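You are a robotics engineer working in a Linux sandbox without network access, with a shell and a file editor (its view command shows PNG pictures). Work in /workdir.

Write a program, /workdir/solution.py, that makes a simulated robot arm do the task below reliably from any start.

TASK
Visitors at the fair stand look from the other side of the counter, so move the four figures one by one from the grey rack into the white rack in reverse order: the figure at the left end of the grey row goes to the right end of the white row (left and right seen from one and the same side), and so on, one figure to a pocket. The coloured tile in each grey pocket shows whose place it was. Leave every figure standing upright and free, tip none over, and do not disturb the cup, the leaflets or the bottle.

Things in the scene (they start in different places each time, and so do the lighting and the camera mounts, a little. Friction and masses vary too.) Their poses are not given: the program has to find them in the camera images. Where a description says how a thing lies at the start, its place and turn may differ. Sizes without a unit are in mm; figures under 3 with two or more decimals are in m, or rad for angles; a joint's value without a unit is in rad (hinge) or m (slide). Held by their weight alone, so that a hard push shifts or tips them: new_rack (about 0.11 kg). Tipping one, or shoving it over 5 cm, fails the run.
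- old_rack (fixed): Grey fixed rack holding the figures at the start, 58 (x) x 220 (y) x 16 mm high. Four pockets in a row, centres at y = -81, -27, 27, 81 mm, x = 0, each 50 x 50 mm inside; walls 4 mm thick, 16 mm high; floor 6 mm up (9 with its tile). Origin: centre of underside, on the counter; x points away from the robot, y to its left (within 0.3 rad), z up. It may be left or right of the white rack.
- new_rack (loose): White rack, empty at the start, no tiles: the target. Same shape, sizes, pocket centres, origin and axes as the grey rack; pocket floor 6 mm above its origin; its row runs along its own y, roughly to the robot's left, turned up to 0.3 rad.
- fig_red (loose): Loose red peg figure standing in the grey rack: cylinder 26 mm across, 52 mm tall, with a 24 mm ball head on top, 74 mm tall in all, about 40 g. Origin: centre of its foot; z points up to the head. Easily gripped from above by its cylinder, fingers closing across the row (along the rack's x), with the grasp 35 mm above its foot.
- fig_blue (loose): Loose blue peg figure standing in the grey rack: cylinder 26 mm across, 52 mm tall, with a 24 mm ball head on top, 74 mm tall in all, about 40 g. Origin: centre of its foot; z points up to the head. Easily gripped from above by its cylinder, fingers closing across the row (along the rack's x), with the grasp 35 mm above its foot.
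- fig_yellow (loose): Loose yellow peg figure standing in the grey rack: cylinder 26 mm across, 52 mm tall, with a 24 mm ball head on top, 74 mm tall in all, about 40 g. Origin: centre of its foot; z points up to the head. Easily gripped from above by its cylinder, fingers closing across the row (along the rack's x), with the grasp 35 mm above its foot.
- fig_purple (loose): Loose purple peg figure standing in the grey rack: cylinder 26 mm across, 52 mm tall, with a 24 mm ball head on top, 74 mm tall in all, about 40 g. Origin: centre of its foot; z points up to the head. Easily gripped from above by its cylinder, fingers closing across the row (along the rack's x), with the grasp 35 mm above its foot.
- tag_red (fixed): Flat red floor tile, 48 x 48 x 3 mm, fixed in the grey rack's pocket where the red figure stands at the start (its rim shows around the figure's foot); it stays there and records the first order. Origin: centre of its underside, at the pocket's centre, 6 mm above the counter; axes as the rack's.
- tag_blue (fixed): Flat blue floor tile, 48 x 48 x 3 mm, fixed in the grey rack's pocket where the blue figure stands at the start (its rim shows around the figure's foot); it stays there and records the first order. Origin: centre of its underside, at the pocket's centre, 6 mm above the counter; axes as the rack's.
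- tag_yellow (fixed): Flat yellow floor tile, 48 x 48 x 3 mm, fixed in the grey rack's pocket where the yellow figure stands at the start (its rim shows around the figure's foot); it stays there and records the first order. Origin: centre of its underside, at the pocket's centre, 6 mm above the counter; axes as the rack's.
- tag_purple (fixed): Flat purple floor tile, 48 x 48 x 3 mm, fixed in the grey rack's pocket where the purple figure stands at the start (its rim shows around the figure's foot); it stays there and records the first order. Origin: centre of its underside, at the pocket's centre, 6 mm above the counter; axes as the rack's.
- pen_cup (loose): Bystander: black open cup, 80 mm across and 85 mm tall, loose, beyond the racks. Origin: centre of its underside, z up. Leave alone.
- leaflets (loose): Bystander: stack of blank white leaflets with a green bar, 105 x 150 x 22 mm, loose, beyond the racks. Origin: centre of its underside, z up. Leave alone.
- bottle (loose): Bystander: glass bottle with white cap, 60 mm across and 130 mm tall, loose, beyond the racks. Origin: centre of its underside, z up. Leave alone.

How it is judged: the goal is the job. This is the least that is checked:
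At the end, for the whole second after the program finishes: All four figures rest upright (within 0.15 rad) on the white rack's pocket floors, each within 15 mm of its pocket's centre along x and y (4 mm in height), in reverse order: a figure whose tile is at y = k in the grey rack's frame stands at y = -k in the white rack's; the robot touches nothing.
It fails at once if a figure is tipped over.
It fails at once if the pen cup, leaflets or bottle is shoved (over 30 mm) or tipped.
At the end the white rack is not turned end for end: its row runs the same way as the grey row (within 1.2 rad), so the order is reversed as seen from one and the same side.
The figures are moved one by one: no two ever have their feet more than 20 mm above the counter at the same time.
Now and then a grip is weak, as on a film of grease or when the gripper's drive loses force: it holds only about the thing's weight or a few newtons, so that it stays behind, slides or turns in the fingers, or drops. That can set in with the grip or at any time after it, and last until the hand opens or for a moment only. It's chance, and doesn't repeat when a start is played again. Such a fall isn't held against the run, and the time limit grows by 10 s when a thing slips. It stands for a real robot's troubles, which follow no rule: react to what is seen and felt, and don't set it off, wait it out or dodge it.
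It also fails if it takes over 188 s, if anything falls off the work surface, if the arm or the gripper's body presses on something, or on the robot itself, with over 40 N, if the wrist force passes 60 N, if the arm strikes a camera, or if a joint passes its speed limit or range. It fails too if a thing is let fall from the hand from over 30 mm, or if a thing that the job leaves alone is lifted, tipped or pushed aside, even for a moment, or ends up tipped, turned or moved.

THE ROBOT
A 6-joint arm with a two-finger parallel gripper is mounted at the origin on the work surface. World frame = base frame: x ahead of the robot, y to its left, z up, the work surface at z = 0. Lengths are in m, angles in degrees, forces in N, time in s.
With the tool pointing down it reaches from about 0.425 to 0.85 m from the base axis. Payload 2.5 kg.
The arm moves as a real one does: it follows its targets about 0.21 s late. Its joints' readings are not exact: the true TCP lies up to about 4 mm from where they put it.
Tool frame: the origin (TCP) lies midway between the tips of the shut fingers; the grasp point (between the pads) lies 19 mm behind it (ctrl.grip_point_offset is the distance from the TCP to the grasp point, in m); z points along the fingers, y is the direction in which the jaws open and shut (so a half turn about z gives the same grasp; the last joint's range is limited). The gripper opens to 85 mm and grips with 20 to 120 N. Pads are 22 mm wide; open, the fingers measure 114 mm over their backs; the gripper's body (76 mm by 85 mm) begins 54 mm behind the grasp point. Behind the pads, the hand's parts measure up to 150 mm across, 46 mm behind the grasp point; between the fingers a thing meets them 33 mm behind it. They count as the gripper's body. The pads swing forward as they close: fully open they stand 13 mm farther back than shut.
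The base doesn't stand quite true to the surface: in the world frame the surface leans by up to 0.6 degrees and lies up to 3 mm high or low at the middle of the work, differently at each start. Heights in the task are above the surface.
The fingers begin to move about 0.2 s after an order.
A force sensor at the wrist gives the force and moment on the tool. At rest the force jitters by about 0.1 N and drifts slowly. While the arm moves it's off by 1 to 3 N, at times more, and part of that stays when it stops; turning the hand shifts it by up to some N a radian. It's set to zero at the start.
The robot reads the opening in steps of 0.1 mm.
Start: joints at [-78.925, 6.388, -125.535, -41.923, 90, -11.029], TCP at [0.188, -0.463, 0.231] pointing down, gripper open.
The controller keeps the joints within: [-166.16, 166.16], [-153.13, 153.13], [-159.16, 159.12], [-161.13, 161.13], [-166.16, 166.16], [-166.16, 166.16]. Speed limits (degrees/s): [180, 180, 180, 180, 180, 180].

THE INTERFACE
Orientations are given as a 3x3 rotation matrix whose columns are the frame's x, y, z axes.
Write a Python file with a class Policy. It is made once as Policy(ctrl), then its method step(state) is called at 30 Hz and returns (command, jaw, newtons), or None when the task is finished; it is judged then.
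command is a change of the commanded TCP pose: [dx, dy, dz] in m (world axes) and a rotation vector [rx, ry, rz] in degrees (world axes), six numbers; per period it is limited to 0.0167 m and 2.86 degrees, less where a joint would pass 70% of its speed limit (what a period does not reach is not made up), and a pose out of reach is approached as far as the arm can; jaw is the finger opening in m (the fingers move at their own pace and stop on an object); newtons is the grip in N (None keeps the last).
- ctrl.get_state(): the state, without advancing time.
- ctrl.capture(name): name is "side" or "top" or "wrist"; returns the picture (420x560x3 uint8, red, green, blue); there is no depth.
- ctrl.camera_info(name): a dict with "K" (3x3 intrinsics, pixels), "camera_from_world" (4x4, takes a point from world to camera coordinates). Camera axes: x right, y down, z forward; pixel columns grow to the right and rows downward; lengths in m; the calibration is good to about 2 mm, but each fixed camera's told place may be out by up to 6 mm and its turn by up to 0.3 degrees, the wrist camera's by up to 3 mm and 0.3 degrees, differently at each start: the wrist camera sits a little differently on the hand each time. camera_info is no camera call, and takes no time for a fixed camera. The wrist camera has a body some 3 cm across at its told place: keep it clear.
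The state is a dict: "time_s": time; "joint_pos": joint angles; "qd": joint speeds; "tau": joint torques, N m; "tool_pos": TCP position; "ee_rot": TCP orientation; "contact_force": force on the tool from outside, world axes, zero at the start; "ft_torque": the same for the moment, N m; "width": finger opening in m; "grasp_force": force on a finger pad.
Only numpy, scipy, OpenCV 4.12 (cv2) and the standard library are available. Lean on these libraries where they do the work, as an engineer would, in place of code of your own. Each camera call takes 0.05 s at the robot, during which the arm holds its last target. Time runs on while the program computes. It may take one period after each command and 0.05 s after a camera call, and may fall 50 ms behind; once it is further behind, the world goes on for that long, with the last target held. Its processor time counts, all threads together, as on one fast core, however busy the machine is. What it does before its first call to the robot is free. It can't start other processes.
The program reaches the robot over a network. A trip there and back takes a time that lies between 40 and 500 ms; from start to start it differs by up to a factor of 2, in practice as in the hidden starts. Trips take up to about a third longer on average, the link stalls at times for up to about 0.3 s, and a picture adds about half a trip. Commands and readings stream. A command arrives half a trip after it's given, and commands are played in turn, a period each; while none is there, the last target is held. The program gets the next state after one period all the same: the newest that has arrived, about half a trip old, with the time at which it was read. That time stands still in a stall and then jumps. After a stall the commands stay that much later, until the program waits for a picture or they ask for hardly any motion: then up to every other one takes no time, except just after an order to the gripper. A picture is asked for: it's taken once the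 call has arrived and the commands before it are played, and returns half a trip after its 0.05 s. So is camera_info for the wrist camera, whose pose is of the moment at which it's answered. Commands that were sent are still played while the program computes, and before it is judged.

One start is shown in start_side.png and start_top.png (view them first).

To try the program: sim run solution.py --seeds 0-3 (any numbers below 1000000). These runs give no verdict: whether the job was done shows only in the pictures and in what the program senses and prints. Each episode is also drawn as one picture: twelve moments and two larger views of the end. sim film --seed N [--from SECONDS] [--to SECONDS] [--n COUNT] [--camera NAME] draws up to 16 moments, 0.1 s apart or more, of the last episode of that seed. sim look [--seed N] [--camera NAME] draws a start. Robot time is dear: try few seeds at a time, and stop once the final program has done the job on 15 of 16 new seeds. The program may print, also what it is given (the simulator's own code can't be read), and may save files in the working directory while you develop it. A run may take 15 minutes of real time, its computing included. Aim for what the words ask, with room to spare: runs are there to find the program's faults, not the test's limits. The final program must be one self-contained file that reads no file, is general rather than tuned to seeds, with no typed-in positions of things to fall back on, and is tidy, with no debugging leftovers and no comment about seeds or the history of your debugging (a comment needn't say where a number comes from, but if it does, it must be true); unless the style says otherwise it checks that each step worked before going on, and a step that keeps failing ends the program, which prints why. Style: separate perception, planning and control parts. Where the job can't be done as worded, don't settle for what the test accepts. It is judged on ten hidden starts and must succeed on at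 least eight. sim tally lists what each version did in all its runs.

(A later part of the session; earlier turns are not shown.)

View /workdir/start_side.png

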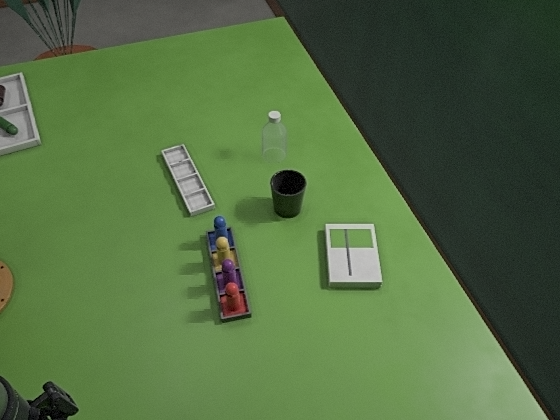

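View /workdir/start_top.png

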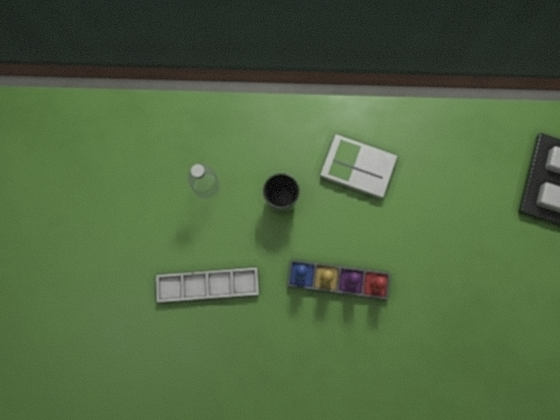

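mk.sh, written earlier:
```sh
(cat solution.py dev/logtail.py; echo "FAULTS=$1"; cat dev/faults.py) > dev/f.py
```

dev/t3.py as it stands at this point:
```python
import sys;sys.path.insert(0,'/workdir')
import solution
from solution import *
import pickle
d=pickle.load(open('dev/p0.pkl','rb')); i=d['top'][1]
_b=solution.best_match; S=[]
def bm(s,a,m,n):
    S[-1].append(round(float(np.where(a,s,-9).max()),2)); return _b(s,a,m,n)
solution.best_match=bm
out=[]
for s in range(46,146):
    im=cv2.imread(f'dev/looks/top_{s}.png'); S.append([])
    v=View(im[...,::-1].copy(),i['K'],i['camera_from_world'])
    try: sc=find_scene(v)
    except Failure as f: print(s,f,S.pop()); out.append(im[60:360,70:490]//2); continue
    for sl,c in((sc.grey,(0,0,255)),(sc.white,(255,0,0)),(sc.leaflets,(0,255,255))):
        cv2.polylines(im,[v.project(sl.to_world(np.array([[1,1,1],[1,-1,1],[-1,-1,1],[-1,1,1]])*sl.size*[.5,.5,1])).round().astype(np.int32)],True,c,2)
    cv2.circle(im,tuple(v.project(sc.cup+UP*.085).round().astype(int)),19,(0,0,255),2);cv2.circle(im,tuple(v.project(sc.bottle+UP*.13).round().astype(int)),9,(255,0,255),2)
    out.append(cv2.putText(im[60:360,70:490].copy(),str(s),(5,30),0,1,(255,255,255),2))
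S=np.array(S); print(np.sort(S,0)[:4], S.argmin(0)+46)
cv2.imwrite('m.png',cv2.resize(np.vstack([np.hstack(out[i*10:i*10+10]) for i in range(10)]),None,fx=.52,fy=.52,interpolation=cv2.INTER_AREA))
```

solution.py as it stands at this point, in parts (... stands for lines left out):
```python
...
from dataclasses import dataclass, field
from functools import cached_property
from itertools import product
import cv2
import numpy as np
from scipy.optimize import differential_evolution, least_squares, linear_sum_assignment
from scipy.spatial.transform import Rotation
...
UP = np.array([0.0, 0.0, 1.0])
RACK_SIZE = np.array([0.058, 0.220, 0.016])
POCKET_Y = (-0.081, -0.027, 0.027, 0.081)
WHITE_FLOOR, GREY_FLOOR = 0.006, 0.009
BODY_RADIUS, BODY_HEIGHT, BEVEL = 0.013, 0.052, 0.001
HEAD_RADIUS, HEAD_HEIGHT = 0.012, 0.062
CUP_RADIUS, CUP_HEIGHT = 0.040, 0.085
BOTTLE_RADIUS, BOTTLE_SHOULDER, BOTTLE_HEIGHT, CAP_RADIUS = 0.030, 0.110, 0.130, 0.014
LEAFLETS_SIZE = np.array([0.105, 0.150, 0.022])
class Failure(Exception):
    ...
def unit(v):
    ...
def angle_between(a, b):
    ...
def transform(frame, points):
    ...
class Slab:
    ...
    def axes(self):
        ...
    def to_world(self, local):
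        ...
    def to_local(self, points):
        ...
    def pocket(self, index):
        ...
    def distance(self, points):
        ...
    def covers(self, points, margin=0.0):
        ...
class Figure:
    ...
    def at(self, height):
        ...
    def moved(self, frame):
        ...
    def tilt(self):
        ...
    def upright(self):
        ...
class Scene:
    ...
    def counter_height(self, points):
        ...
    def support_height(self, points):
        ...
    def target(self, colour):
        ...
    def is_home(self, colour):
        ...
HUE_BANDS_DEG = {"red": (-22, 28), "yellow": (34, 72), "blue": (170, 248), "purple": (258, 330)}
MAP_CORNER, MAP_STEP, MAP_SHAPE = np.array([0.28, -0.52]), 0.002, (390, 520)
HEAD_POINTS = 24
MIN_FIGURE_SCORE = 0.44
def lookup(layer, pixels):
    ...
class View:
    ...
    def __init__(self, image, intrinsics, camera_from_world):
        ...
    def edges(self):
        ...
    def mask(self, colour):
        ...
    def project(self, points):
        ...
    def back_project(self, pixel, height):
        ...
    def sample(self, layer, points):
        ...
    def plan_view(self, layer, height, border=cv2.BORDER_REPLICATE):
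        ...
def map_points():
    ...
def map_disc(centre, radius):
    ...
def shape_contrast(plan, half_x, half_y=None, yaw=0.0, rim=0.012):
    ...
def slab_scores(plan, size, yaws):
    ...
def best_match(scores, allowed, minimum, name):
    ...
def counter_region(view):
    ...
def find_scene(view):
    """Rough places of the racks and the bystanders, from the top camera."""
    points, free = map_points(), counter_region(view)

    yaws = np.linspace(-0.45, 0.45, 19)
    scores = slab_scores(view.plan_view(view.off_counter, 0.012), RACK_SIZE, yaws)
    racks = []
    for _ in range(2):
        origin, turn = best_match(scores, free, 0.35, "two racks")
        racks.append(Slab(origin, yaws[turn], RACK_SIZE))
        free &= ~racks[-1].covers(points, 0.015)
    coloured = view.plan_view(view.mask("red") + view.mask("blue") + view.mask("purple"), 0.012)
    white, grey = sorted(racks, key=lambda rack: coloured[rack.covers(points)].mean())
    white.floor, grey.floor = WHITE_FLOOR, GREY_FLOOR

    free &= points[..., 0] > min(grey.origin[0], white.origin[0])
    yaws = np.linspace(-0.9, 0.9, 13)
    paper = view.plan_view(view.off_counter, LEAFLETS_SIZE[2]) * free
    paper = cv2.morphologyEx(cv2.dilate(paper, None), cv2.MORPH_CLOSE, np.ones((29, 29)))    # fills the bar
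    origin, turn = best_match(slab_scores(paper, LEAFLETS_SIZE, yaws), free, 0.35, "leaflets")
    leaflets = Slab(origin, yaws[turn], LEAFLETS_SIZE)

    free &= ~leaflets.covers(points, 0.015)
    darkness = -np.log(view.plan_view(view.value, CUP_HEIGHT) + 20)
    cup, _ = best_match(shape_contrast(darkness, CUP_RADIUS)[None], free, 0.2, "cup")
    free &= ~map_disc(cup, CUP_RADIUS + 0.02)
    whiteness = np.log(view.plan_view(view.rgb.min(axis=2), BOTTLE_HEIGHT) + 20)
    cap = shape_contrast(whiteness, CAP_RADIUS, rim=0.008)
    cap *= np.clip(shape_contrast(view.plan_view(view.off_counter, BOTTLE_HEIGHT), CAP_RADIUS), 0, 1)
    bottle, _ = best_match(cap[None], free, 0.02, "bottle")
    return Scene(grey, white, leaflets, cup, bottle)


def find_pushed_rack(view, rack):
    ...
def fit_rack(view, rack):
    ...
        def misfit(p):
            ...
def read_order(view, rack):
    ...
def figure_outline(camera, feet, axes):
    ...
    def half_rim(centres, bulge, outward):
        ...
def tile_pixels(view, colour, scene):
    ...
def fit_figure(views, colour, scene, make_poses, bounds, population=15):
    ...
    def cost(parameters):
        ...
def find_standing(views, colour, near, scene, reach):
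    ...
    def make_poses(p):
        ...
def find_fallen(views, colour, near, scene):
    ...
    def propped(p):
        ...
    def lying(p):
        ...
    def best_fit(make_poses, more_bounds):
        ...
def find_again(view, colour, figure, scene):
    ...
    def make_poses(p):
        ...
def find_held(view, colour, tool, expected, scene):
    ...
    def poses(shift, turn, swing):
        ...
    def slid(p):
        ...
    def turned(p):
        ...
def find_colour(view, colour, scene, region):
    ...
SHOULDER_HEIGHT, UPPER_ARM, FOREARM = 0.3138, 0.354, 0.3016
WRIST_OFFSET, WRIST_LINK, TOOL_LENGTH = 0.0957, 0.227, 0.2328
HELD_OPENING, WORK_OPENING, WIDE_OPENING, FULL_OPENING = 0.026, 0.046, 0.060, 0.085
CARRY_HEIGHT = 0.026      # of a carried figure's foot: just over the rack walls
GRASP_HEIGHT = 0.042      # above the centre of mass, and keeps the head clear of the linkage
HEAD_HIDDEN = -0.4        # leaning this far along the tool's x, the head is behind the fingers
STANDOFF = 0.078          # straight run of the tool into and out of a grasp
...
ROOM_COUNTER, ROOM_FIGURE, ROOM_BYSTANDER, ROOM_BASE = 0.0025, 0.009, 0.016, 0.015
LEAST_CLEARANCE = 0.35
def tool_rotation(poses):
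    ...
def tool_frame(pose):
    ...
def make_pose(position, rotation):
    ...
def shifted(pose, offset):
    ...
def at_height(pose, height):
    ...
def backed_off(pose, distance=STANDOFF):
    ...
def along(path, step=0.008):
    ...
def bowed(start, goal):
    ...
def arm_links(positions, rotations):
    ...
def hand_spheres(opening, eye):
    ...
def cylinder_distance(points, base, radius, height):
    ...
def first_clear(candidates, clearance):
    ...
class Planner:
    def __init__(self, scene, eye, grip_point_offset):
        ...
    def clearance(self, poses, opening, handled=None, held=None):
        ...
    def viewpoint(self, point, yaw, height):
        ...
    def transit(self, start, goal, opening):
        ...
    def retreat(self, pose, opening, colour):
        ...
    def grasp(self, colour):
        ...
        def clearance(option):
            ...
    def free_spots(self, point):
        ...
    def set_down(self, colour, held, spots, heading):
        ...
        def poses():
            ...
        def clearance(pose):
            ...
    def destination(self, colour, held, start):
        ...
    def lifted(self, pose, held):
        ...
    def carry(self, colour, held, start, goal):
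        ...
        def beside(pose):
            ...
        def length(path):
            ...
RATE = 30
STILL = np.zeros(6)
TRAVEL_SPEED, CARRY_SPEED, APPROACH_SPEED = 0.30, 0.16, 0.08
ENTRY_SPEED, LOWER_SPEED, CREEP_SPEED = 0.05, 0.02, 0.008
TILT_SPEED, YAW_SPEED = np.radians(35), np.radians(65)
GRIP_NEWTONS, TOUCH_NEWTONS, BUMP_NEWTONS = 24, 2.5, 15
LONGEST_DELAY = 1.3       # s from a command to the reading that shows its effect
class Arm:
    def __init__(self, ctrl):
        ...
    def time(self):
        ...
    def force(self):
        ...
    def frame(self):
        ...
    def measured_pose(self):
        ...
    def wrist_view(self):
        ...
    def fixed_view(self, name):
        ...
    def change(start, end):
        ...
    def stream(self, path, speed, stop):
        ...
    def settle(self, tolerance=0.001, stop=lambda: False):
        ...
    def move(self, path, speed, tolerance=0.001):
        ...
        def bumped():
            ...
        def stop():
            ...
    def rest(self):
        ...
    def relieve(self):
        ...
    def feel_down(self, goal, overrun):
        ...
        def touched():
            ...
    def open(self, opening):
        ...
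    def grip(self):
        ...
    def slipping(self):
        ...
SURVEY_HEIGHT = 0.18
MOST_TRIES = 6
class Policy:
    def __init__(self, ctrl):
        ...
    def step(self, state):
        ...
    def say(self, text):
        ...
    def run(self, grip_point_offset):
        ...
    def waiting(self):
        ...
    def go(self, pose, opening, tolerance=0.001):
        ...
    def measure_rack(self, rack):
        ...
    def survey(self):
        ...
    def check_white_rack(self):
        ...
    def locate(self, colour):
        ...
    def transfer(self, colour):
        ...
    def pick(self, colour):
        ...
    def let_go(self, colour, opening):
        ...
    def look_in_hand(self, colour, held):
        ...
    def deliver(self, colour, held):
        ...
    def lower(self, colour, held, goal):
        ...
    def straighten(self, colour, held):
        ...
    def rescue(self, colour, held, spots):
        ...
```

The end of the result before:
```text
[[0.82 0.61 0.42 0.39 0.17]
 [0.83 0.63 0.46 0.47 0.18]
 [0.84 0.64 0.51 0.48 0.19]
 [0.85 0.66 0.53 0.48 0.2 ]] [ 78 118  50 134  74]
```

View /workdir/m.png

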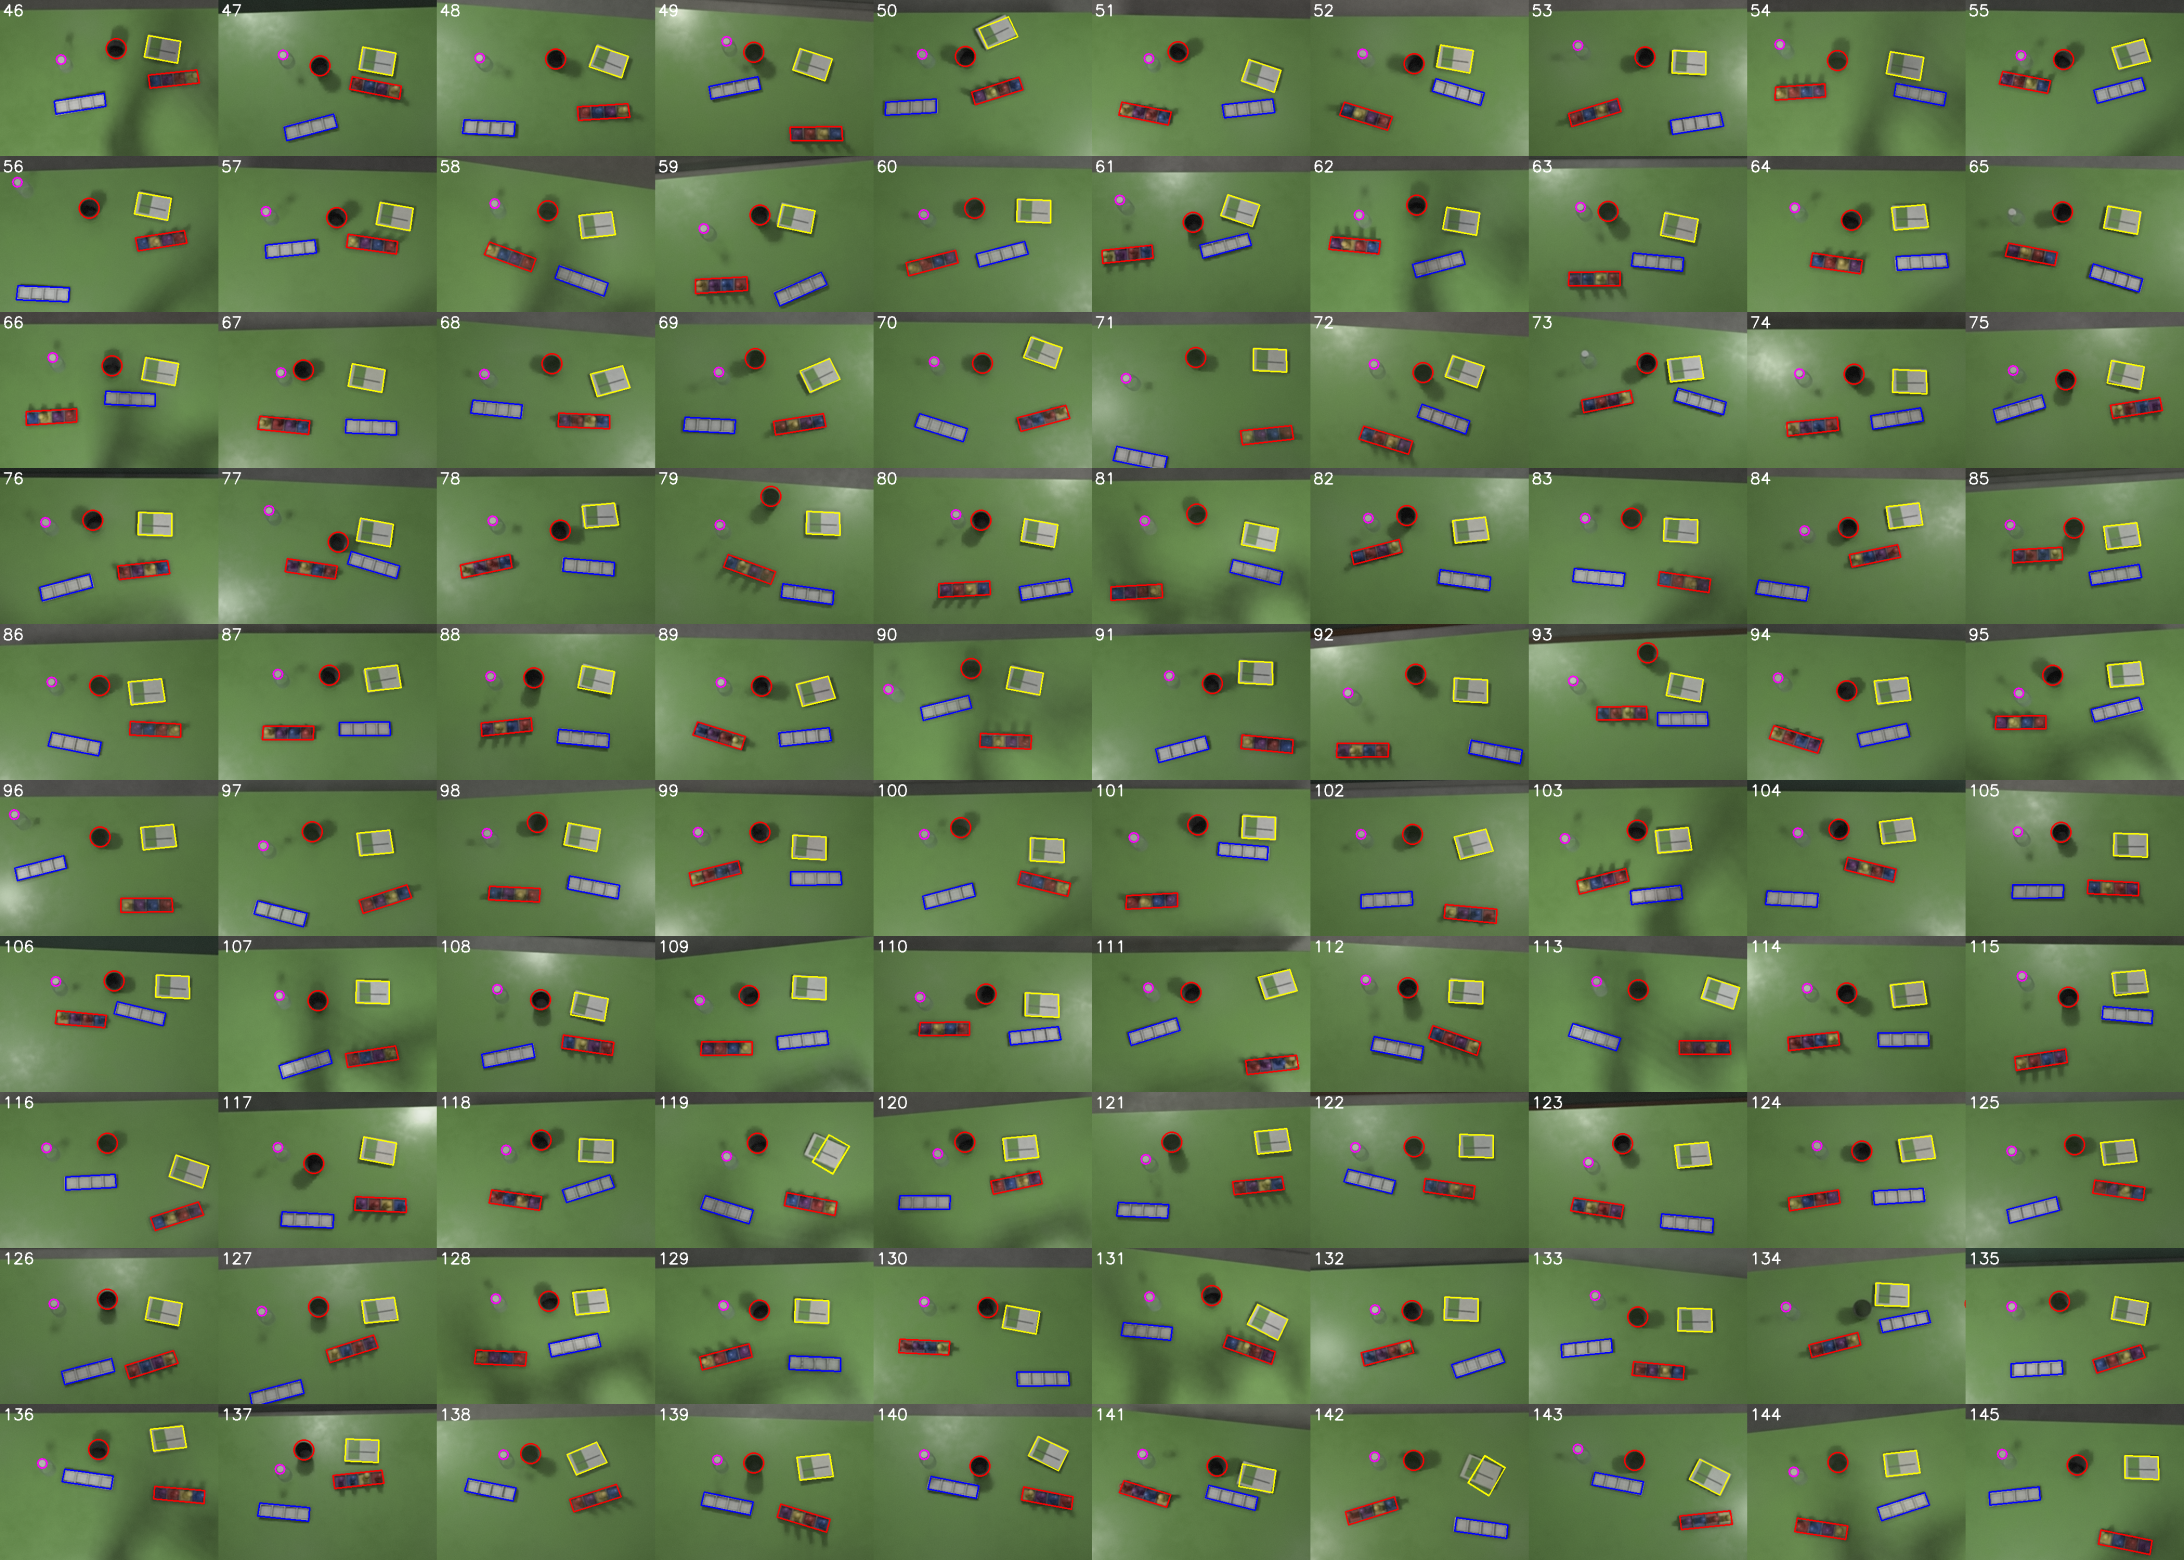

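```bash
cd /workdir; python3 - <<'E'
s=open('solution.py').read()
def R(a,b):
    global s
    assert s.count(a)==1,(a,s.count(a)); s=s.replace(a,b)
R('''    darkness = -np.log(view.plan_view(view.value, CUP_HEIGHT) + 20)
    cup, _ = best_match(shape_contrast(darkness, CUP_RADIUS)[None], free, 0.2, "cup")
''','''    in_the_open = 1 - cv2.blur(view.plan_view(view.off_counter, 0.1), (81, 81))    # not on a tray or the like
    darkness = -np.log(view.plan_view(view.value, CUP_HEIGHT) + 20)
    cup, _ = best_match([shape_contrast(darkness, CUP_RADIUS) * in_the_open], free, 0.1, "cup")
''')
R('best_match(cap[None], free, 0.02, "bottle")','best_match([cap * in_the_open], free, 0.02, "bottle")')
open('solution.py','w').write(s)
E
python3 dev/t3.py; cat > dev/t6.py <<'E'
import sys;sys.path.insert(0,'.')
from solution import *
import pickle
d=pickle.load(open('dev/p0.pkl','rb')); i=d['top'][1]
eye=np.array([.0682,.0234,-.1434]); Y=[]; high=0
for s in range(10,146):
    sc=find_scene(View(cv2.imread(f'dev/looks/top_{s}.png')[...,::-1].copy(),i['K'],i['camera_from_world'])); Y.append([*sc.cup[:2],*sc.bottle[:2]])
    P=Planner(sc,eye,.0187); pose=np.array([.187,-.459,.227,0,0,-1.185]); low=9
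    try:
      for r in (sc.white,sc.grey): v=P.viewpoint(r.origin,r.yaw,.18); P.transit(pose,v,.085); pose=v
      sc.homes=dict(zip(HUE_BANDS_DEG,range(4))); sc.figures={c:Figure(sc.grey.pocket(k),UP) for c,k in sc.homes.items()}
      for c in sc.homes:
        g,o=P.grasp(c); P.transit(pose,backed_off(g),o); held=sc.figures[c].moved(np.linalg.inv(tool_frame(g)))
        goal=P.set_down(c,held,[sc.target(c)],sc.white.yaw-np.pi/2)
        if goal is None: raise Failure('nogoal')
        p=P.carry(c,held,P.lifted(g,held),P.lifted(goal,held)); high+=max(q[2] for q in p)>.07
        low=min(low,P.clearance(g,o,c),P.clearance(goal,o,c))
        sc.figures[c]=held.moved(tool_frame(goal)); pose=backed_off(goal)
      P.transit(pose,P.viewpoint(sc.white.origin,sc.white.yaw,.18),.046)
      if low<.8: print(s,'low',round(low,2))
    except Failure as f: print(s,f,'min r %.3f'%min(np.hypot(*r.pocket(k)[:2]) for r in(sc.grey,sc.white) for k in range(4)))
print(np.min(Y,0),np.max(Y,0),high)
E
python3 dev/t6.py
```

```text
[[0.82 0.61 0.42 0.36 0.16]
 [0.83 0.63 0.46 0.47 0.17]
 [0.84 0.64 0.51 0.47 0.18]
 [0.85 0.66 0.53 0.48 0.2 ]] [ 78 118  50 134  74]
16 nogoal min r 0.382
35 low 0.68
59 nogoal min r 0.381
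[ 0.65  -0.082  0.578 -0.52 ] [0.854 0.11  0.924 0.368] 1
```

```bash
cd /workdir; cat > dev/t12.py <<'E'
import sys;sys.path.insert(0,'.')
from solution import *
import pickle
d=pickle.load(open('dev/p0.pkl','rb')); i=d['top'][1]; o=[]
for s in (65,73,134):
    im=cv2.imread(f'dev/looks/top_{s}.png'); v=View(im[...,::-1].copy(),i['K'],i['camera_from_world']); sc=find_scene(v); print(s,sc.cup,sc.bottle)
    o.append(v.plan_view(im,.13)); cv2.circle(o[-1],tuple(((sc.bottle[:2]-MAP_CORNER)/MAP_STEP)[::-1].astype(int)),9,(0,0,255))
cv2.imwrite('m.png',np.hstack(o))
E
python3 dev/t12.py
```

View /workdir/m.png

```text
65 [0.74  0.034 0.   ] [ 0.608 -0.52   0.   ]
73 [ 0.752 -0.058  0.   ] [ 0.578 -0.52   0.   ]
134 [ 0.712 -0.04   0.   ] [0.738 0.27  0.   ]
```

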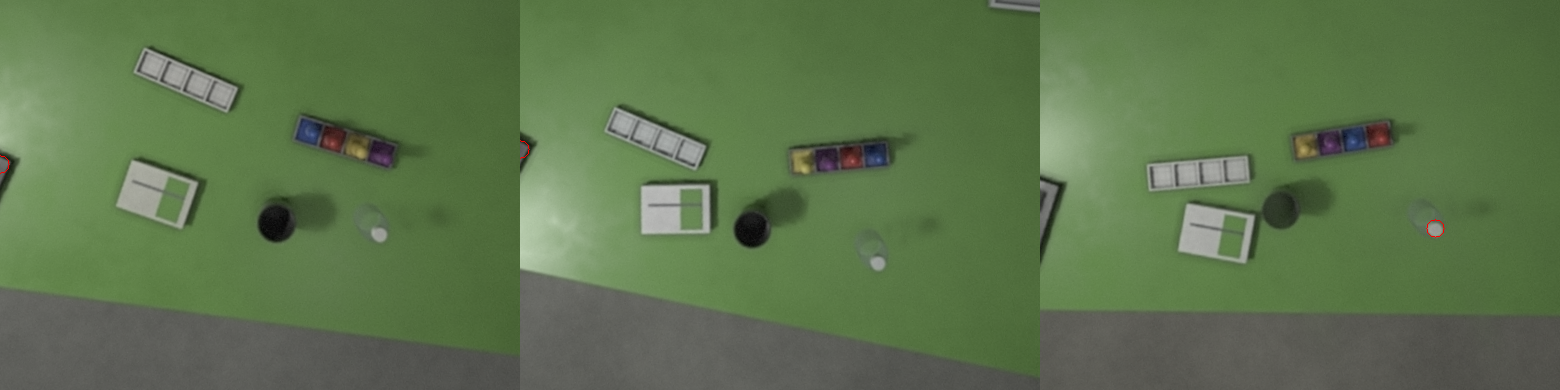

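```bash
cd /workdir; python3 - <<'E'
s=open('solution.py').read()
a="    points, free = map_points(), counter_region(view)\n"
assert a in s
s=s.replace(a,a+"    free[:, :20] = free[:, -20:] = False    # the filters mirror whatever the map's sides cut through\n")
open('solution.py','w').write(s)
E
python3 dev/t6.py; sh dev/mk.sh "{1:('open',3,0.9,0.3,0.03),3:('open',2,0.2,0.3,0.03),5:('open',2,1.2,0.2,0.028)}"; sim run dev/f.py --seeds 11,59; sed -n 305,915p solution.py
```

```text
16 nogoal min r 0.382
35 low 0.68
59 nogoal min r 0.381
[ 0.65  -0.082  0.678  0.088] [0.854 0.11  0.924 0.368] 1
seed 11: ran (113.17 s, 5.99 s of it while the program computed)
  peaks (forces smoothed over 0.04 s; joint_speed as a share of its limit): {'wrist_N': 20.76, 'joint_speed': 0.27}
  printed:
       8.1 s  grey row, right to left: purple, red, yellow, blue
      20.5 s  the purple figure is slipping; setting it down
      28.2 s  the purple figure stands in its pocket
      46.5 s  the red figure stands in its pocket
      54.1 s  the yellow figure is slipping; setting it down
      77.8 s  the yellow figure stands in its pocket
      86.0 s  the blue figure has dropped
      92.1 s  found the blue figure standing
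     109.0 s  the blue figure stands in its pocket
     111.5 s  done: all four figures stand in the white rack in reverse order
    racks [ 0.5423 -0.1807 -0.0065] -0.28 [ 0.5191  0.1272 -0.0057] -0.22
    {'red': [1.1, 0.2, 0.0], 'yellow': [0.3, 0.2, 0.0], 'purple': [-10.2, 0.3, 0.0], 'blue': [0.3, 0.1, 0.0]}
    /workdir/dev/logs/886007.pkl
seed 59: stopped at 43.38 s: the force at the wrist passed 60 N (43.38 s, 2.98 s of it while the program computed)
  peaks (forces smoothed over 0.04 s; joint_speed as a share of its limit): {'wrist_N': 63.34, 'joint_speed': 0.32}
  printed:
       7.2 s  grey row, right to left: red, blue, purple, yellow
      17.1 s  the red figure is slipping; setting it down
seed 11 drawn, picture: /workdir/pics/film_19_11.png
seed 59 drawn, picture: /workdir/pics/film_19_59.png
2 run
    for reach in (0.024, 0.006, 0.003):
        steps = np.arange(-reach, reach, 0.0002)
        scans = rack.to_world(outline[:, None] + normals[:, None] * steps[:, None])
        rise = np.gradient(cv2.GaussianBlur(view.sample(greenness, scans), (0, 1), 3), axis=1)
        edges = scans[np.arange(len(scans)), rise.argmax(axis=1)]
        behind = edges - 0.0015 * normals @ rack.axes.T
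        seen = (rise.max(axis=1) > 0.4) & (view.sample(coloured, behind[None])[0] < 0.5)
        rays = edges - view.centre

        def misfit(p):
            hits = view.centre + rays * ((p[2] + top - view.centre[2]) / rays[:, 2:])
            local = Slab(p[:3], p[3], RACK_SIZE).to_local(hits)
            return ((local - outline) * normals).sum(axis=1)

        fit = least_squares(lambda p: misfit(p)[seen], np.append(rack.origin, rack.yaw),
                            loss="cauchy", f_scale=reach / 8, x_scale=[1, 1, 1, 10])
        rack = Slab(fit.x[:3], fit.x[3], RACK_SIZE, rack.floor)

    agrees = seen & (np.abs(misfit(fit.x)) < 0.001)
    per_side = [agrees[(normals == normal).all(axis=1)].sum() for normal in np.unique(normals, axis=0)]
    return rack if min(per_side) >= 4 and agrees.mean() > 0.5 else None


def read_order(view, rack):
    """The grey pocket of each colour, from its tile and figure; None if unclear."""
    patch = np.array([[x, y, 0] for x, y in product(np.linspace(-0.019, 0.019, 7), repeat=2)])
    patches = np.array([rack.pocket(i) + patch @ rack.axes.T for i in range(len(POCKET_Y))])
    shares = np.array([view.sample(view.mask(colour), patches).mean(axis=1) for colour in HUE_BANDS_DEG])
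    colours, pockets = linear_sum_assignment(shares, maximize=True)
    return dict(zip(HUE_BANDS_DEG, pockets)) if shares[colours, pockets].min() > 0.15 else None


def figure_outline(camera, feet, axes):
    """Edge points of n figures as a camera sees them, those of the head first.

    Returns the points, their outward normals, which of them the figure itself
    does not hide, and which have the background beyond them.
    """
    feet, axes = feet[:, None], axes[:, None]
    heads, shoulders = feet + HEAD_HEIGHT * axes, feet + (BODY_HEIGHT - BEVEL) * axes
    sight = unit(heads - camera)
    side = unit(np.cross(axes, sight))
    facing = np.cross(axes, side)
    from_below = (axes * sight).sum(axis=-1, keepdims=True)

    turns = np.linspace(0, 2 * np.pi, HEAD_POINTS, endpoint=False)[:, None]
    head_normals = np.cos(turns) * side + np.sin(turns) * np.cross(sight, side)
    head = heads + HEAD_RADIUS * head_normals
    above_body = ((head - shoulders) * axes).sum(axis=-1, keepdims=True)
    crossing = head - sight * above_body / np.maximum(from_below, 1e-3)
    behind_body = (above_body[..., 0] < 0.002) & (from_below[..., 0] > -0.3)
    behind_body |= np.linalg.norm(crossing - shoulders, axis=-1) < BODY_RADIUS

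    flank_normals = np.repeat([-1, 1], 6)[:, None] * side
    heights = np.tile(np.linspace(0.06, 0.94, 6), 2)[:, None] * BODY_HEIGHT
    flanks = feet + heights * axes + BODY_RADIUS * flank_normals

    def half_rim(centres, bulge, outward):
        turns = np.linspace(0.4, np.pi - 0.4, 7)[:, None]
        rim = centres + BODY_RADIUS * (np.cos(turns) * side + np.sin(turns) * bulge)
        normals = unit(np.cross(np.cos(turns) * bulge - np.sin(turns) * side, rim - camera))
        return rim, normals * np.sign((normals * outward).sum(axis=-1, keepdims=True))

    foot, foot_normals = half_rim(feet + BEVEL * axes, np.where(from_below > 0, -facing, facing), -axes)
    shoulder, shoulder_normals = half_rim(shoulders, facing, np.where(from_below > -0.5, axes, -axes))

    body = np.concatenate([flanks, foot, shoulder], axis=1)
    behind_head = np.linalg.norm(np.cross(unit(body - camera), heads - camera), axis=-1) < HEAD_RADIUS
    behind_head &= from_below[..., 0] < -0.3
    outermost = np.concatenate([(head_normals * axes).sum(axis=-1) > 0, np.ones(flanks.shape[:2], bool),
                                np.ones(foot.shape[:2], bool), np.zeros(shoulder.shape[:2], bool)], axis=1)
    return (np.concatenate([head, body], axis=1),
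            np.concatenate([head_normals, flank_normals, foot_normals, shoulder_normals], axis=1),
            ~np.concatenate([behind_body, behind_head], axis=1), outermost)


def tile_pixels(view, colour, scene):
    """The part of a picture in which a figure's own tile lies."""
    corners = np.array([[-1, -1, 0], [-1, 1, 0], [1, 1, 0], [1, -1, 0]]) * 0.028
    corners = scene.grey.pocket(scene.homes[colour]) + corners @ scene.grey.axes.T
    outline = view.project(corners).clip(-5000, 5000).round().astype(np.int32)
    return cv2.fillConvexPoly(np.zeros(view.hue.shape, np.uint8), outline, 1) > 0


def fit_figure(views, colour, scene, make_poses, bounds, population=15):
    """The pose whose outline runs along edges and encloses the figure's colour, and its score.

    make_poses turns a (parameters, n) array into the feet and axes of n figures.
    Only the head must show the colour: in shadow, light from the counter dulls the body.
    """
    layers = []
    for view in views:
        mask = view.mask(colour)
        solid = np.maximum(mask, 0.85 * view.off_counter)
        beyond = np.where(tile_pixels(view, colour, scene), 0.5, 1 - mask).astype(np.float32)
        layers.append((view, *(cv2.GaussianBlur(layer, (0, 0), 2) for layer in (mask, solid, beyond))))

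    def cost(parameters):
        feet, axes = make_poses(parameters)
        score = 0
        for view, mask, solid, beyond in layers:
            points, normals, visible, outermost = figure_outline(view.centre, feet, axes)
            pixels = view.project(points)
            millimetre = view.project(points + 0.001 * normals) - pixels
            nx, ny = np.moveaxis(unit(millimetre), -1, 0)
            edges = lookup(view.edges, pixels)
            on_edge = (edges[..., 0] * (nx * nx - ny * ny) + edges[..., 1] * 2 * nx * ny) / 2
            inner = pixels - 7 * millimetre
            inside = lookup(solid, inner)
            own_head = np.minimum(lookup(mask, inner[:, :HEAD_POINTS]).mean(axis=1) / 0.6, 1)
            outside = (lookup(beyond, pixels + 3 * millimetre) * outermost).sum(axis=1) / outermost.sum(axis=1)
            outline = (inside * np.where(visible, on_edge, 0.35)).mean(axis=1)
            score = score + own_head * (0.85 * outline + 0.15 * inside.mean(axis=1) * outside)
        return -score / len(views)

    best = differential_evolution(cost, bounds, popsize=population, maxiter=90, tol=0.003, seed=0,
                                  init="sobol", polish=False, vectorized=True, updating="deferred")
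    feet, axes = make_poses(best.x[:, None])
    return Figure(feet[0], axes[0]), -best.fun


def find_standing(views, colour, near, scene, reach):
    """A figure standing upright within reach of a point, or None."""
    def make_poses(p):
        feet = near + np.column_stack([p[0], p[1], 0 * p[0]])
        feet[:, 2] = scene.support_height(feet)
        return feet, np.tile(UP, (len(feet), 1))

    figure, score = fit_figure(views, colour, scene, make_poses, [(-reach, reach)] * 2, population=60)
    return figure if score > MIN_FIGURE_SCORE else None


def find_fallen(views, colour, near, scene):
    """A figure lying on the counter or propped on something, from two or more pictures, or None."""
    counter = scene.counter_height(near)

    def propped(p):
        x, y, heading, height, tilt = p
        axes = np.column_stack([np.sin(tilt) * np.cos(heading), np.sin(tilt) * np.sin(heading), np.cos(tilt)])
        return np.column_stack([x, y, counter + height]) - 0.7 * BODY_HEIGHT * axes, axes

    def lying(p):
        return propped([*p, np.full_like(p[0], BODY_RADIUS), np.full_like(p[0], np.pi / 2)])

    def best_fit(make_poses, more_bounds):
        place = [(near[0] - 0.025, near[0] + 0.025), (near[1] - 0.025, near[1] + 0.025)]
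        fits = [fit_figure(views, colour, scene, make_poses, [*place, (heading - 1, heading + 1), *more_bounds], 25)
                for heading in np.arange(4) * np.pi / 2]
        return max(fits, key=lambda fit: fit[1])

    figure, score = best_fit(lying, [])
    others = [other for name, other in scene.figures.items() if name != colour]
    if (score < MIN_FIGURE_SCORE or any(np.linalg.norm(other.at(0.03) - near) < 0.06 for other in others)
            or any(slab.covers(near, 0.04) for slab in (scene.grey, scene.white, scene.leaflets))):
        leaning, leaning_score = best_fit(propped, [(0.015, 0.058), (0.2, 2.0)])
        if leaning_score > score + 0.06:
            figure, score = leaning, leaning_score
    return figure if score > MIN_FIGURE_SCORE else None


def find_again(view, colour, figure, scene):
    """A figure that may have shifted or rolled a little since it was seen, or None."""
    if figure.upright:
        return find_standing([view], colour, figure.foot, scene, 0.012)
    rolling = unit(np.cross(figure.axis, UP))

    def make_poses(p):
        return figure.foot + np.outer(p[0], rolling) + np.outer(p[1], figure.axis), np.tile(figure.axis, (p.shape[1], 1))

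    found, score = fit_figure([view], colour, scene, make_poses, [(-0.025, 0.025), (-0.012, 0.012)], population=60)
    rolled = (found.foot - figure.foot) @ rolling
    return Figure(figure.foot + rolled * rolling, figure.axis) if score > MIN_FIGURE_SCORE else None


def find_held(view, colour, tool, expected, scene):
    """The pose in the tool frame of a figure between the pads, or None.

    A plain slide along its own axis is tried first; a turn in the fingers is
    believed only if it explains the picture clearly better. A figure that
    has slid down to its head can swing sideways as well.
    """
    head = expected.at(HEAD_HEIGHT) * [1, 0, 1]
    lean = np.arctan2(expected.axis[0], -expected.axis[2])

    def poses(shift, turn, swing):
        axes = unit(np.column_stack([np.sin(lean + turn), np.tan(swing), -np.cos(lean + turn)]))
        return transform(tool, head + shift - HEAD_HEIGHT * axes), axes @ tool[:3, :3].T

    def slid(p):
        return poses(np.outer(p[0], [0, 1, 0]) - np.outer(p[1], expected.axis), 0 * p[0], 0 * p[0])

    def turned(p):
        return poses(p[:3].T, p[3], p[4])

    sideways = (-0.006, 0.006)
    plain, plain_score = fit_figure([view], colour, scene, slid, [sideways, (-0.012, 0.04)], population=40)
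    bounds = [(-0.03, 0.03), sideways, (-0.02, 0.04), (-0.9, 0.9), (-0.6, 0.6)]
    free, free_score = fit_figure([view], colour, scene, turned, bounds, population=25)
    figure, score = (free, free_score) if free_score > max(plain_score + 0.07, 0.5) else (plain, plain_score)
    return figure.moved(np.linalg.inv(tool)) if score > MIN_FIGURE_SCORE else None


def find_colour(view, colour, scene, region):
    """Rough place of the largest patch of a colour in a region of the map, its tile aside, or None."""
    height = 0.025
    points = map_points()
    tile = scene.grey.pocket(scene.homes[colour])
    tile = view.back_project(view.project(tile), height)
    patch = view.plan_view(view.mask(colour) * (view.saturation > 0.3), height, cv2.BORDER_CONSTANT) > 0.5
    patch &= ~Slab(tile, scene.grey.yaw, np.array([0.054, 0.054, 0])).covers(points)
    patch &= region
    patch = cv2.morphologyEx(patch.astype(np.uint8), cv2.MORPH_OPEN, np.ones((4, 4)))
    _, _, stats, centres = cv2.connectedComponentsWithStats(patch)
    areas = stats[1:, cv2.CC_STAT_AREA] * MAP_STEP ** 2
    areas = np.where((areas > 0.0002) & (areas < 0.004), areas, 0)
    if not areas.any():
        return None
    return np.append(MAP_CORNER + centres[1 + areas.argmax()][::-1] * MAP_STEP, height)


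# ----------------------------------------------------------------------------
# Planning
#
# A tool pose is six numbers: the TCP's position, a tilt (the x and y of a
# rotation vector) and a yaw. With no tilt the tool points straight down and
# the yaw is the heading of its x axis.
# ----------------------------------------------------------------------------

SHOULDER_HEIGHT, UPPER_ARM, FOREARM = 0.3138, 0.354, 0.3016
WRIST_OFFSET, WRIST_LINK, TOOL_LENGTH = 0.0957, 0.227, 0.2328
HELD_OPENING, WORK_OPENING, WIDE_OPENING, FULL_OPENING = 0.026, 0.046, 0.060, 0.085
CARRY_HEIGHT = 0.026      # of a carried figure's foot: just over the rack walls
GRASP_HEIGHT = 0.042      # above the centre of mass, and keeps the head clear of the linkage
HEAD_HIDDEN = -0.4        # leaning this far along the tool's x, the head is behind the fingers
STANDOFF = 0.078          # straight run of the tool into and out of a grasp
# Room wanted between the robot and each kind of thing. Clearances are in these units.
ROOM_COUNTER, ROOM_FIGURE, ROOM_BYSTANDER, ROOM_BASE = 0.0025, 0.009, 0.016, 0.015
LEAST_CLEARANCE = 0.35


def tool_rotation(poses):
    poses = np.asarray(poses)
    tilt = Rotation.from_rotvec(poses[..., 3:6] * [1, 1, 0])
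    return tilt * Rotation.from_rotvec(poses[..., 5:] * UP) * Rotation.from_rotvec([np.pi, 0, 0])


def tool_frame(pose):
    frame = np.eye(4)
    frame[:3, :3], frame[:3, 3] = tool_rotation(pose).as_matrix(), pose[:3]
    return frame


def make_pose(position, rotation):
    tilt = unit(np.cross(-UP, rotation[:, 2])) * angle_between(-UP, rotation[:, 2])
    heading = Rotation.from_rotvec(-tilt).apply(rotation[:, 0])
    return np.array([*position, tilt[0], tilt[1], np.arctan2(heading[1], heading[0])])


def shifted(pose, offset):
    return pose + np.append(offset, [0, 0, 0])
< truncated lines 289-340 >
...nuckle, (0.062, -0.102), (-0.005, 0.005), 0.008),
            ((half + 0.008, tip - 0.045), (0.013, -0.102), (-0.013, 0.013), 0.007)]
    spheres = [[x, side * y, z, radius] for start, end, xs, radius in bars
               for (y, z), x, side in product(np.linspace(start, end, 5), xs, (-1, 1))]
    spheres += [[0.028 * np.cos(turn), 0.033 * np.sin(turn), z, 0.012]
                for turn, z in product(np.arange(12) * np.pi / 6, (-0.084, -0.104))]
    spheres += [[0, 0, -0.125, 0.046], [0, 0, -0.16, 0.048], [0, 0, -0.195, 0.055], [*eye, 0.028]]
    return np.array(spheres)


def cylinder_distance(points, base, radius, height):
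    out = np.linalg.norm((points - base)[..., :2], axis=-1) - radius
    over = points[..., 2] - base[2] - height
    return np.hypot(np.maximum(out, 0), np.maximum(over, 0)) + np.minimum(np.maximum(out, over), 0)


def first_clear(candidates, clearance):
    """The first candidate with all the room wanted, else the roomiest usable one, else None."""
    best, best_room = None, LEAST_CLEARANCE
    for candidate in candidates:
        room = clearance(candidate)
        if room >= 1:
            return candidate
        if room > best_room + 0.05:
            best, best_room = candidate, room
    return best


class Planner:
    def __init__(self, scene, eye, grip_point_offset):
        self.scene = scene
        self.eye = eye
        self.grip_point_offset = grip_point_offset

    def clearance(self, poses, opening, handled=None, held=None):
        """Least room over these poses; `handled` is the figure that the hand may touch."""
        scene, poses = self.scene, np.atleast_2d(poses)
        positions, rotations = poses[:, :3], tool_rotation(poses).as_matrix()
        wrist, joint4, arm_room = arm_links(positions, rotations)
        if arm_room.min() < 0:
            return -1.0
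        spheres = hand_spheres(opening, self.eye)
        if held is not None:
            spheres = np.vstack([spheres, [[*held.at(h), BODY_RADIUS] for h in (0.009, 0.025, 0.04, HEAD_HEIGHT)]])
        points = positions[:, None] + spheres[:, :3] @ rotations.transpose(0, 2, 1)
        points = np.concatenate([points, np.linspace(wrist, joint4, 4, axis=1)], axis=1)
        radii = np.append(spheres[:, 3], [0.07, 0.07, 0.07, 0.09])

        gaps = [(points[..., 2] - scene.counter_height(points), ROOM_COUNTER),
                (scene.grey.distance(points), ROOM_COUNTER),
                (scene.white.distance(points), ROOM_COUNTER),
                (scene.leaflets.distance(points), ROOM_BYSTANDER),
                (cylinder_distance(points, scene.cup, CUP_RADIUS, CUP_HEIGHT), ROOM_BYSTANDER),
                (cylinder_distance(points, scene.bottle, BOTTLE_RADIUS, BOTTLE_SHOULDER), ROOM_BYSTANDER),
                (cylinder_distance(points, scene.bottle, CAP_RADIUS, BOTTLE_HEIGHT), ROOM_BYSTANDER)]
        for colour, figure in scene.figures.items():
            if colour != handled:
                heights = np.clip((points - figure.foot) @ figure.axis, 0.009, HEAD_HEIGHT)
                nearest = figure.foot + heights[..., None] * figure.axis
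                gaps.append((np.linalg.norm(points - nearest, axis=-1) - BODY_RADIUS, ROOM_FIGURE))
        return min(arm_room.min(), *((gap - radii).min() / room for gap, room in gaps))

    def viewpoint(self, point, yaw, height):
        """A pose from which the wrist camera sees a point, and a row through it, clear of the fingers."""
        pose = np.array([point[0], point[1], height, 0, 0, yaw - np.pi / 2])
        aim = np.array([self.eye[0] - 0.076, self.eye[1] - 0.011, 0])
        pose = shifted(pose, -tool_rotation(pose).apply(aim))
        outward = unit(pose[:3] * [1, 1, 0])
        return shifted(pose, outward * max(0, 0.425 - pose[:3] @ outward))

    def transit(self, start, goal, opening):
        """A path for the empty hand: straight if that is clear, else over the top."""
        paths = [[start, goal], bowed(start, goal)]
        for height in (0.12, 0.16, 0.22):
            ends = [at_height(pose, max(height, pose[2])) for pose in (start, goal)]
            paths += [[start, *ends, goal], [start, *bowed(*ends), goal]]
        at_ends = np.clip(self.clearance([start, goal], opening), 0.1, 1)
        path = first_clear(paths, lambda p: self.clearance(along(p, 0.015), opening) / at_ends)
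        if path is None:
            raise Failure("no clear path for the hand")
        return path

    def retreat(self, pose, opening, colour):
        """Where the open hand withdraws to: back along its fingers, or else straight up."""
        ends = [backed_off(pose), shifted(pose, UP * STANDOFF)]
        end = first_clear(ends, lambda end: self.clearance(np.linspace(pose, end, 5)[1:], opening, colour))
        return ends[1] if end is None else end

    def grasp(self, colour):
        """Tool pose and opening to grip a figure.

        Best is across the row, or level for a fallen figure; with the tool leaning little,
        both now and once the figure is upright; and with the head in the camera's sight.
        """
        figure = self.scene.figures[colour]
        if figure.upright:
            rack = self.scene.white if self.scene.white.covers(figure.foot) else self.scene.grey
            square, places, openings = -rack.axes[:, 0], [(0.0, 0.0)], [WORK_OPENING]
        else:
            square, openings = unit(np.cross(figure.axis, UP)), [WIDE_OPENING, WORK_OPENING]
            places = list(product((0.0, -0.01, 0.008), (0.0, 0.004, 0.008, 0.0105)))
        options = []
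        for turn, lean in product(np.radians(np.arange(-180, 180, 15)), np.radians(np.arange(-75, 76, 15))):
            jaws = Rotation.from_rotvec(figure.axis * turn).apply(square)
            pointing = Rotation.from_rotvec(jaws * lean).apply(-figure.axis)
            tilt = angle_between(pointing, -UP)
            if tilt > np.radians(62) or abs(jaws[2]) > 0.55:
                continue
            rotation = np.column_stack([np.cross(jaws, pointing), jaws, pointing])
            pose = make_pose(figure.at(GRASP_HEIGHT - 0.008 * abs(lean)) + self.grip_point_offset * pointing, rotation)
            cost = 2 * max(tilt, abs(lean)) + abs(np.sin(turn)) + 0.2 * abs(pose[5] + np.pi / 2)
            cost += 1.0 * (rotation[:, 0] @ figure.axis < HEAD_HIDDEN)
            options += [(cost + 30 * abs(slide) + 20 * lift - 5 * opening,
                         shifted(pose, slide * figure.axis + lift * UP), opening)
                        for (slide, lift), opening in product(places, openings)]

        def clearance(option):
            _, pose, opening = option
            room = self.clearance(pose, HELD_OPENING, colour)
            if room < LEAST_CLEARANCE:
                return room
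            return min(room, self.clearance(along([backed_off(pose), pose], 0.012), opening, colour))

        option = first_clear(sorted(options, key=lambda option: option[0]), clearance)
        if option is None:
            raise Failure(f"no room to grip the {colour} figure")
        return option[1:]

    def free_spots(self, point):
        """Level places for a foot near a point, nearest first: free pockets and bare counter."""
        scene = self.scene
        offsets = np.array([[x, y, 0] for x, y in product(np.arange(-6, 7) * 0.02, repeat=2)])
        spots = point + offsets
        spots = spots[~(scene.grey.covers(spots, 0.015) | scene.white.covers(spots, 0.015)
                        | scene.leaflets.covers(spots, 0.04))]
        for rack, index in product((scene.grey, scene.white), range(len(POCKET_Y))):
            inside = np.clip((point - rack.pocket(index)) @ rack.axes, -0.009, 0.009)
            spots = np.vstack([spots, rack.pocket(index) + rack.axes @ inside])
        spots[:, 2] = scene.support_height(spots)
        return spots[np.argsort(np.linalg.norm((spots - point)[:, :2], axis=1))]

    def set_down(self, colour, held, spots, heading):
        """The tool pose that stands the held figure upright on the first spot with room, or None.

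        Poses with the yaw `heading` are tried first.
        """
        lean = np.arctan2(held.axis[0], -held.axis[2])
        level = Rotation.from_rotvec([0, lean, 0])
        turns = sorted(np.radians(np.arange(-165, 180, 15)), key=abs)

        def poses():
            for spot in spots:
                if all(np.linalg.norm((figure.at(0.03) - spot)[:2]) > 0.035
                       for other, figure in self.scene.figures.items() if other != colour):
                    for turn in turns:
                        rotation = tool_rotation([0, 0, 0, 0, 0, heading + turn]) * level
                        yield make_pose(spot - rotation.apply(held.foot), rotation.as_matrix())

        def clearance(pose):
            room = self.clearance(pose, WORK_OPENING, colour)
            if room < LEAST_CLEARANCE:
                return room
            return min(room, self.clearance(along([pose, backed_off(pose)], 0.012), WORK_OPENING, colour))

        return first_clear(poses(), clearance)

    def destination(self, colour, held, start):
        """The tool pose that stands the figure in its pocket or, if the grip hides it or
        leaves no room for that, on a free spot where it can be gripped from above."""
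        scene, goal = self.scene, None
        if held.axis[0] > HEAD_HIDDEN:
            goal = self.set_down(colour, held, [scene.target(colour)], scene.white.yaw - np.pi / 2)
        if goal is None:
            spots = self.free_spots(scene.figures[colour].foot)
            goal = self.set_down(colour, held, spots[~scene.white.covers(spots, 0.03)][::4], start[5])
        if goal is None:
            raise Failure(f"no room to set the {colour} figure down")
        return goal

    def lifted(self, pose, held):
        """The pose raised until the held figure is at carrying height."""
        figure = held.moved(tool_frame(pose))
        lowest = min(figure.foot[2], figure.at(HEAD_HEIGHT)[2]) - BODY_RADIUS * np.sin(figure.tilt)
        return shifted(pose, UP * (self.scene.counter_height(figure.foot) + CARRY_HEIGHT - lowest))

    def carry(self, colour, held, start, goal):
        """A path between two poses at carrying height.

        It stays low, so that a figure that slips has not far to fall, and goes
        round the racks; it goes over the top only if there is no way round.
        """
        scene = self.scene
        racks = (scene.grey, scene.white)

        def beside(pose):
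            foot = held.moved(tool_frame(pose)).foot
            return [shifted(pose, rack.axes[:, 0] * side) for rack in racks if rack.covers(foot)
                    for side in (-0.065, 0.065)] or [pose]

        def length(path):
            return np.linalg.norm(np.diff(np.array(path)[:, :3], axis=0), axis=1).sum()

        corners = [rack.to_world([x, y, 0])[:2] for rack, x, y in product(racks, (-0.07, 0.07), (-0.13, 0.13))]
        paths = []
        for out, entry in product(beside(start), beside(goal)):
            paths.append([start, out, entry, goal])
            paths += [[start, out, np.append(corner, (out + entry)[2:] / 2), entry, goal] for corner in corners]
        paths = sorted(paths, key=length)[:20]
        paths += [[start, *bowed(shifted(start, UP * rise), shifted(goal, UP * rise)), goal]
                  for rise in (0.03, 0.075, 0.13)]
        at_ends = np.clip(self.clearance([start, goal], HELD_OPENING, colour, held), 0.1, 1)
        path = first_clear(paths, lambda p: self.clearance(along(p, 0.012), HELD_OPENING, colour, held) / at_ends)
        if path is None:
            raise Failure(f"no clear path for the {colour} figure")
        return path


# ----------------------------------------------------------------------------
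# Control
#
# Methods that take time are generators of one command per period.
# ----------------------------------------------------------------------------

RATE = 30
STILL = np.zeros(6)
TRAVEL_SPEED, CARRY_SPEED, APPROACH_SPEED = 0.30, 0.16, 0.08
ENTRY_SPEED, LOWER_SPEED, CREEP_SPEED = 0.05, 0.02, 0.008
TILT_SPEED, YAW_SPEED = np.radians(35), np.radians(65)
GRIP_NEWTONS, TOUCH_NEWTONS, BUMP_NEWTONS = 24, 2.5, 15
LONGEST_DELAY = 1.3       # s from a command to the reading that shows its effect


class Arm:
    def __init__(self, ctrl):
        self.ctrl = ctrl
        self.state = ctrl.get_state()
        self.pose = self.measured_pose()       # as commanded
        self.jaw = FULL_OPENING
        self.grip_width = None
        info = ctrl.camera_info("wrist")
        self.intrinsics = np.array(info["K"])
        self.state = ctrl.get_state()
        self.camera_from_tool = np.array(info["camera_from_world"]) @ self.frame

    @property
    def time(self):
        return self.state["time_s"]

    @property
    def force(self):
        return np.array(self.state["contact_force"])

    @property
    def frame(self):
        return tool_frame(self.measured_pose())

    def measured_pose(self):
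        return make_pose(self.state["tool_pos"], np.array(self.state["ee_rot"]))

    def wrist_view(self):
        image = self.ctrl.capture("wrist")
        self.state = self.ctrl.get_state()
        return View(image, self.intrinsics, self.camera_from_tool @ np.linalg.inv(self.frame))

    def fixed_view(self, name):
        info = self.ctrl.camera_info(name)
        return View(self.ctrl.capture(name), np.array(info["K"]), np.array(info["camera_from_world"]))

    @staticmethod
    def change(start, end):
        turn = tool_rotation(end) * tool_rotation(start).inv()
        return np.append(end[:3] - start[:3], turn.as_rotvec(degrees=True))

    def stream(self, path, speed, stop):
        """Command a path with rounded corners; returns False if `stop` cut it short."""
        path = np.array([self.pose, *path])
        legs = np.diff(path, axis=0)
        durations = np.max([np.linalg.norm(legs[:, :3], axis=1) / speed,
                            np.linalg.norm(legs[:, 3:5], axis=1) / TILT_SPEED,
                            np.abs(legs[:, 5]) / YAW_SPEED], axis=0)
        times = np.append(0, np.cumsum(durations + 1e-6))
        ramp = int(RATE * min(0.1 + speed, 0.35))
        ticks = np.arange(1 - ramp, times[-1] * RATE + ramp) / RATE
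        poses = np.column_stack([np.convolve(np.interp(ticks, times, column), np.ones(ramp) / ramp, "valid")
                                 for column in path.T])
        for pose in poses:
            if stop():
                return False
            command, self.pose = self.change(self.pose, pose), pose
            yield command
        return True

    def settle(self, tolerance=0.001, stop=lambda: False):
        """Wait until the arm is at the commanded pose; returns False if it was stopped short.

        An offset that persists is made up for, unless the hand is pressing on something.
        """
        for _ in range(3):
            began = self.time
            while self.time < began + LONGEST_DELAY or np.abs(self.state["qd"]).max() > 1.0:
```

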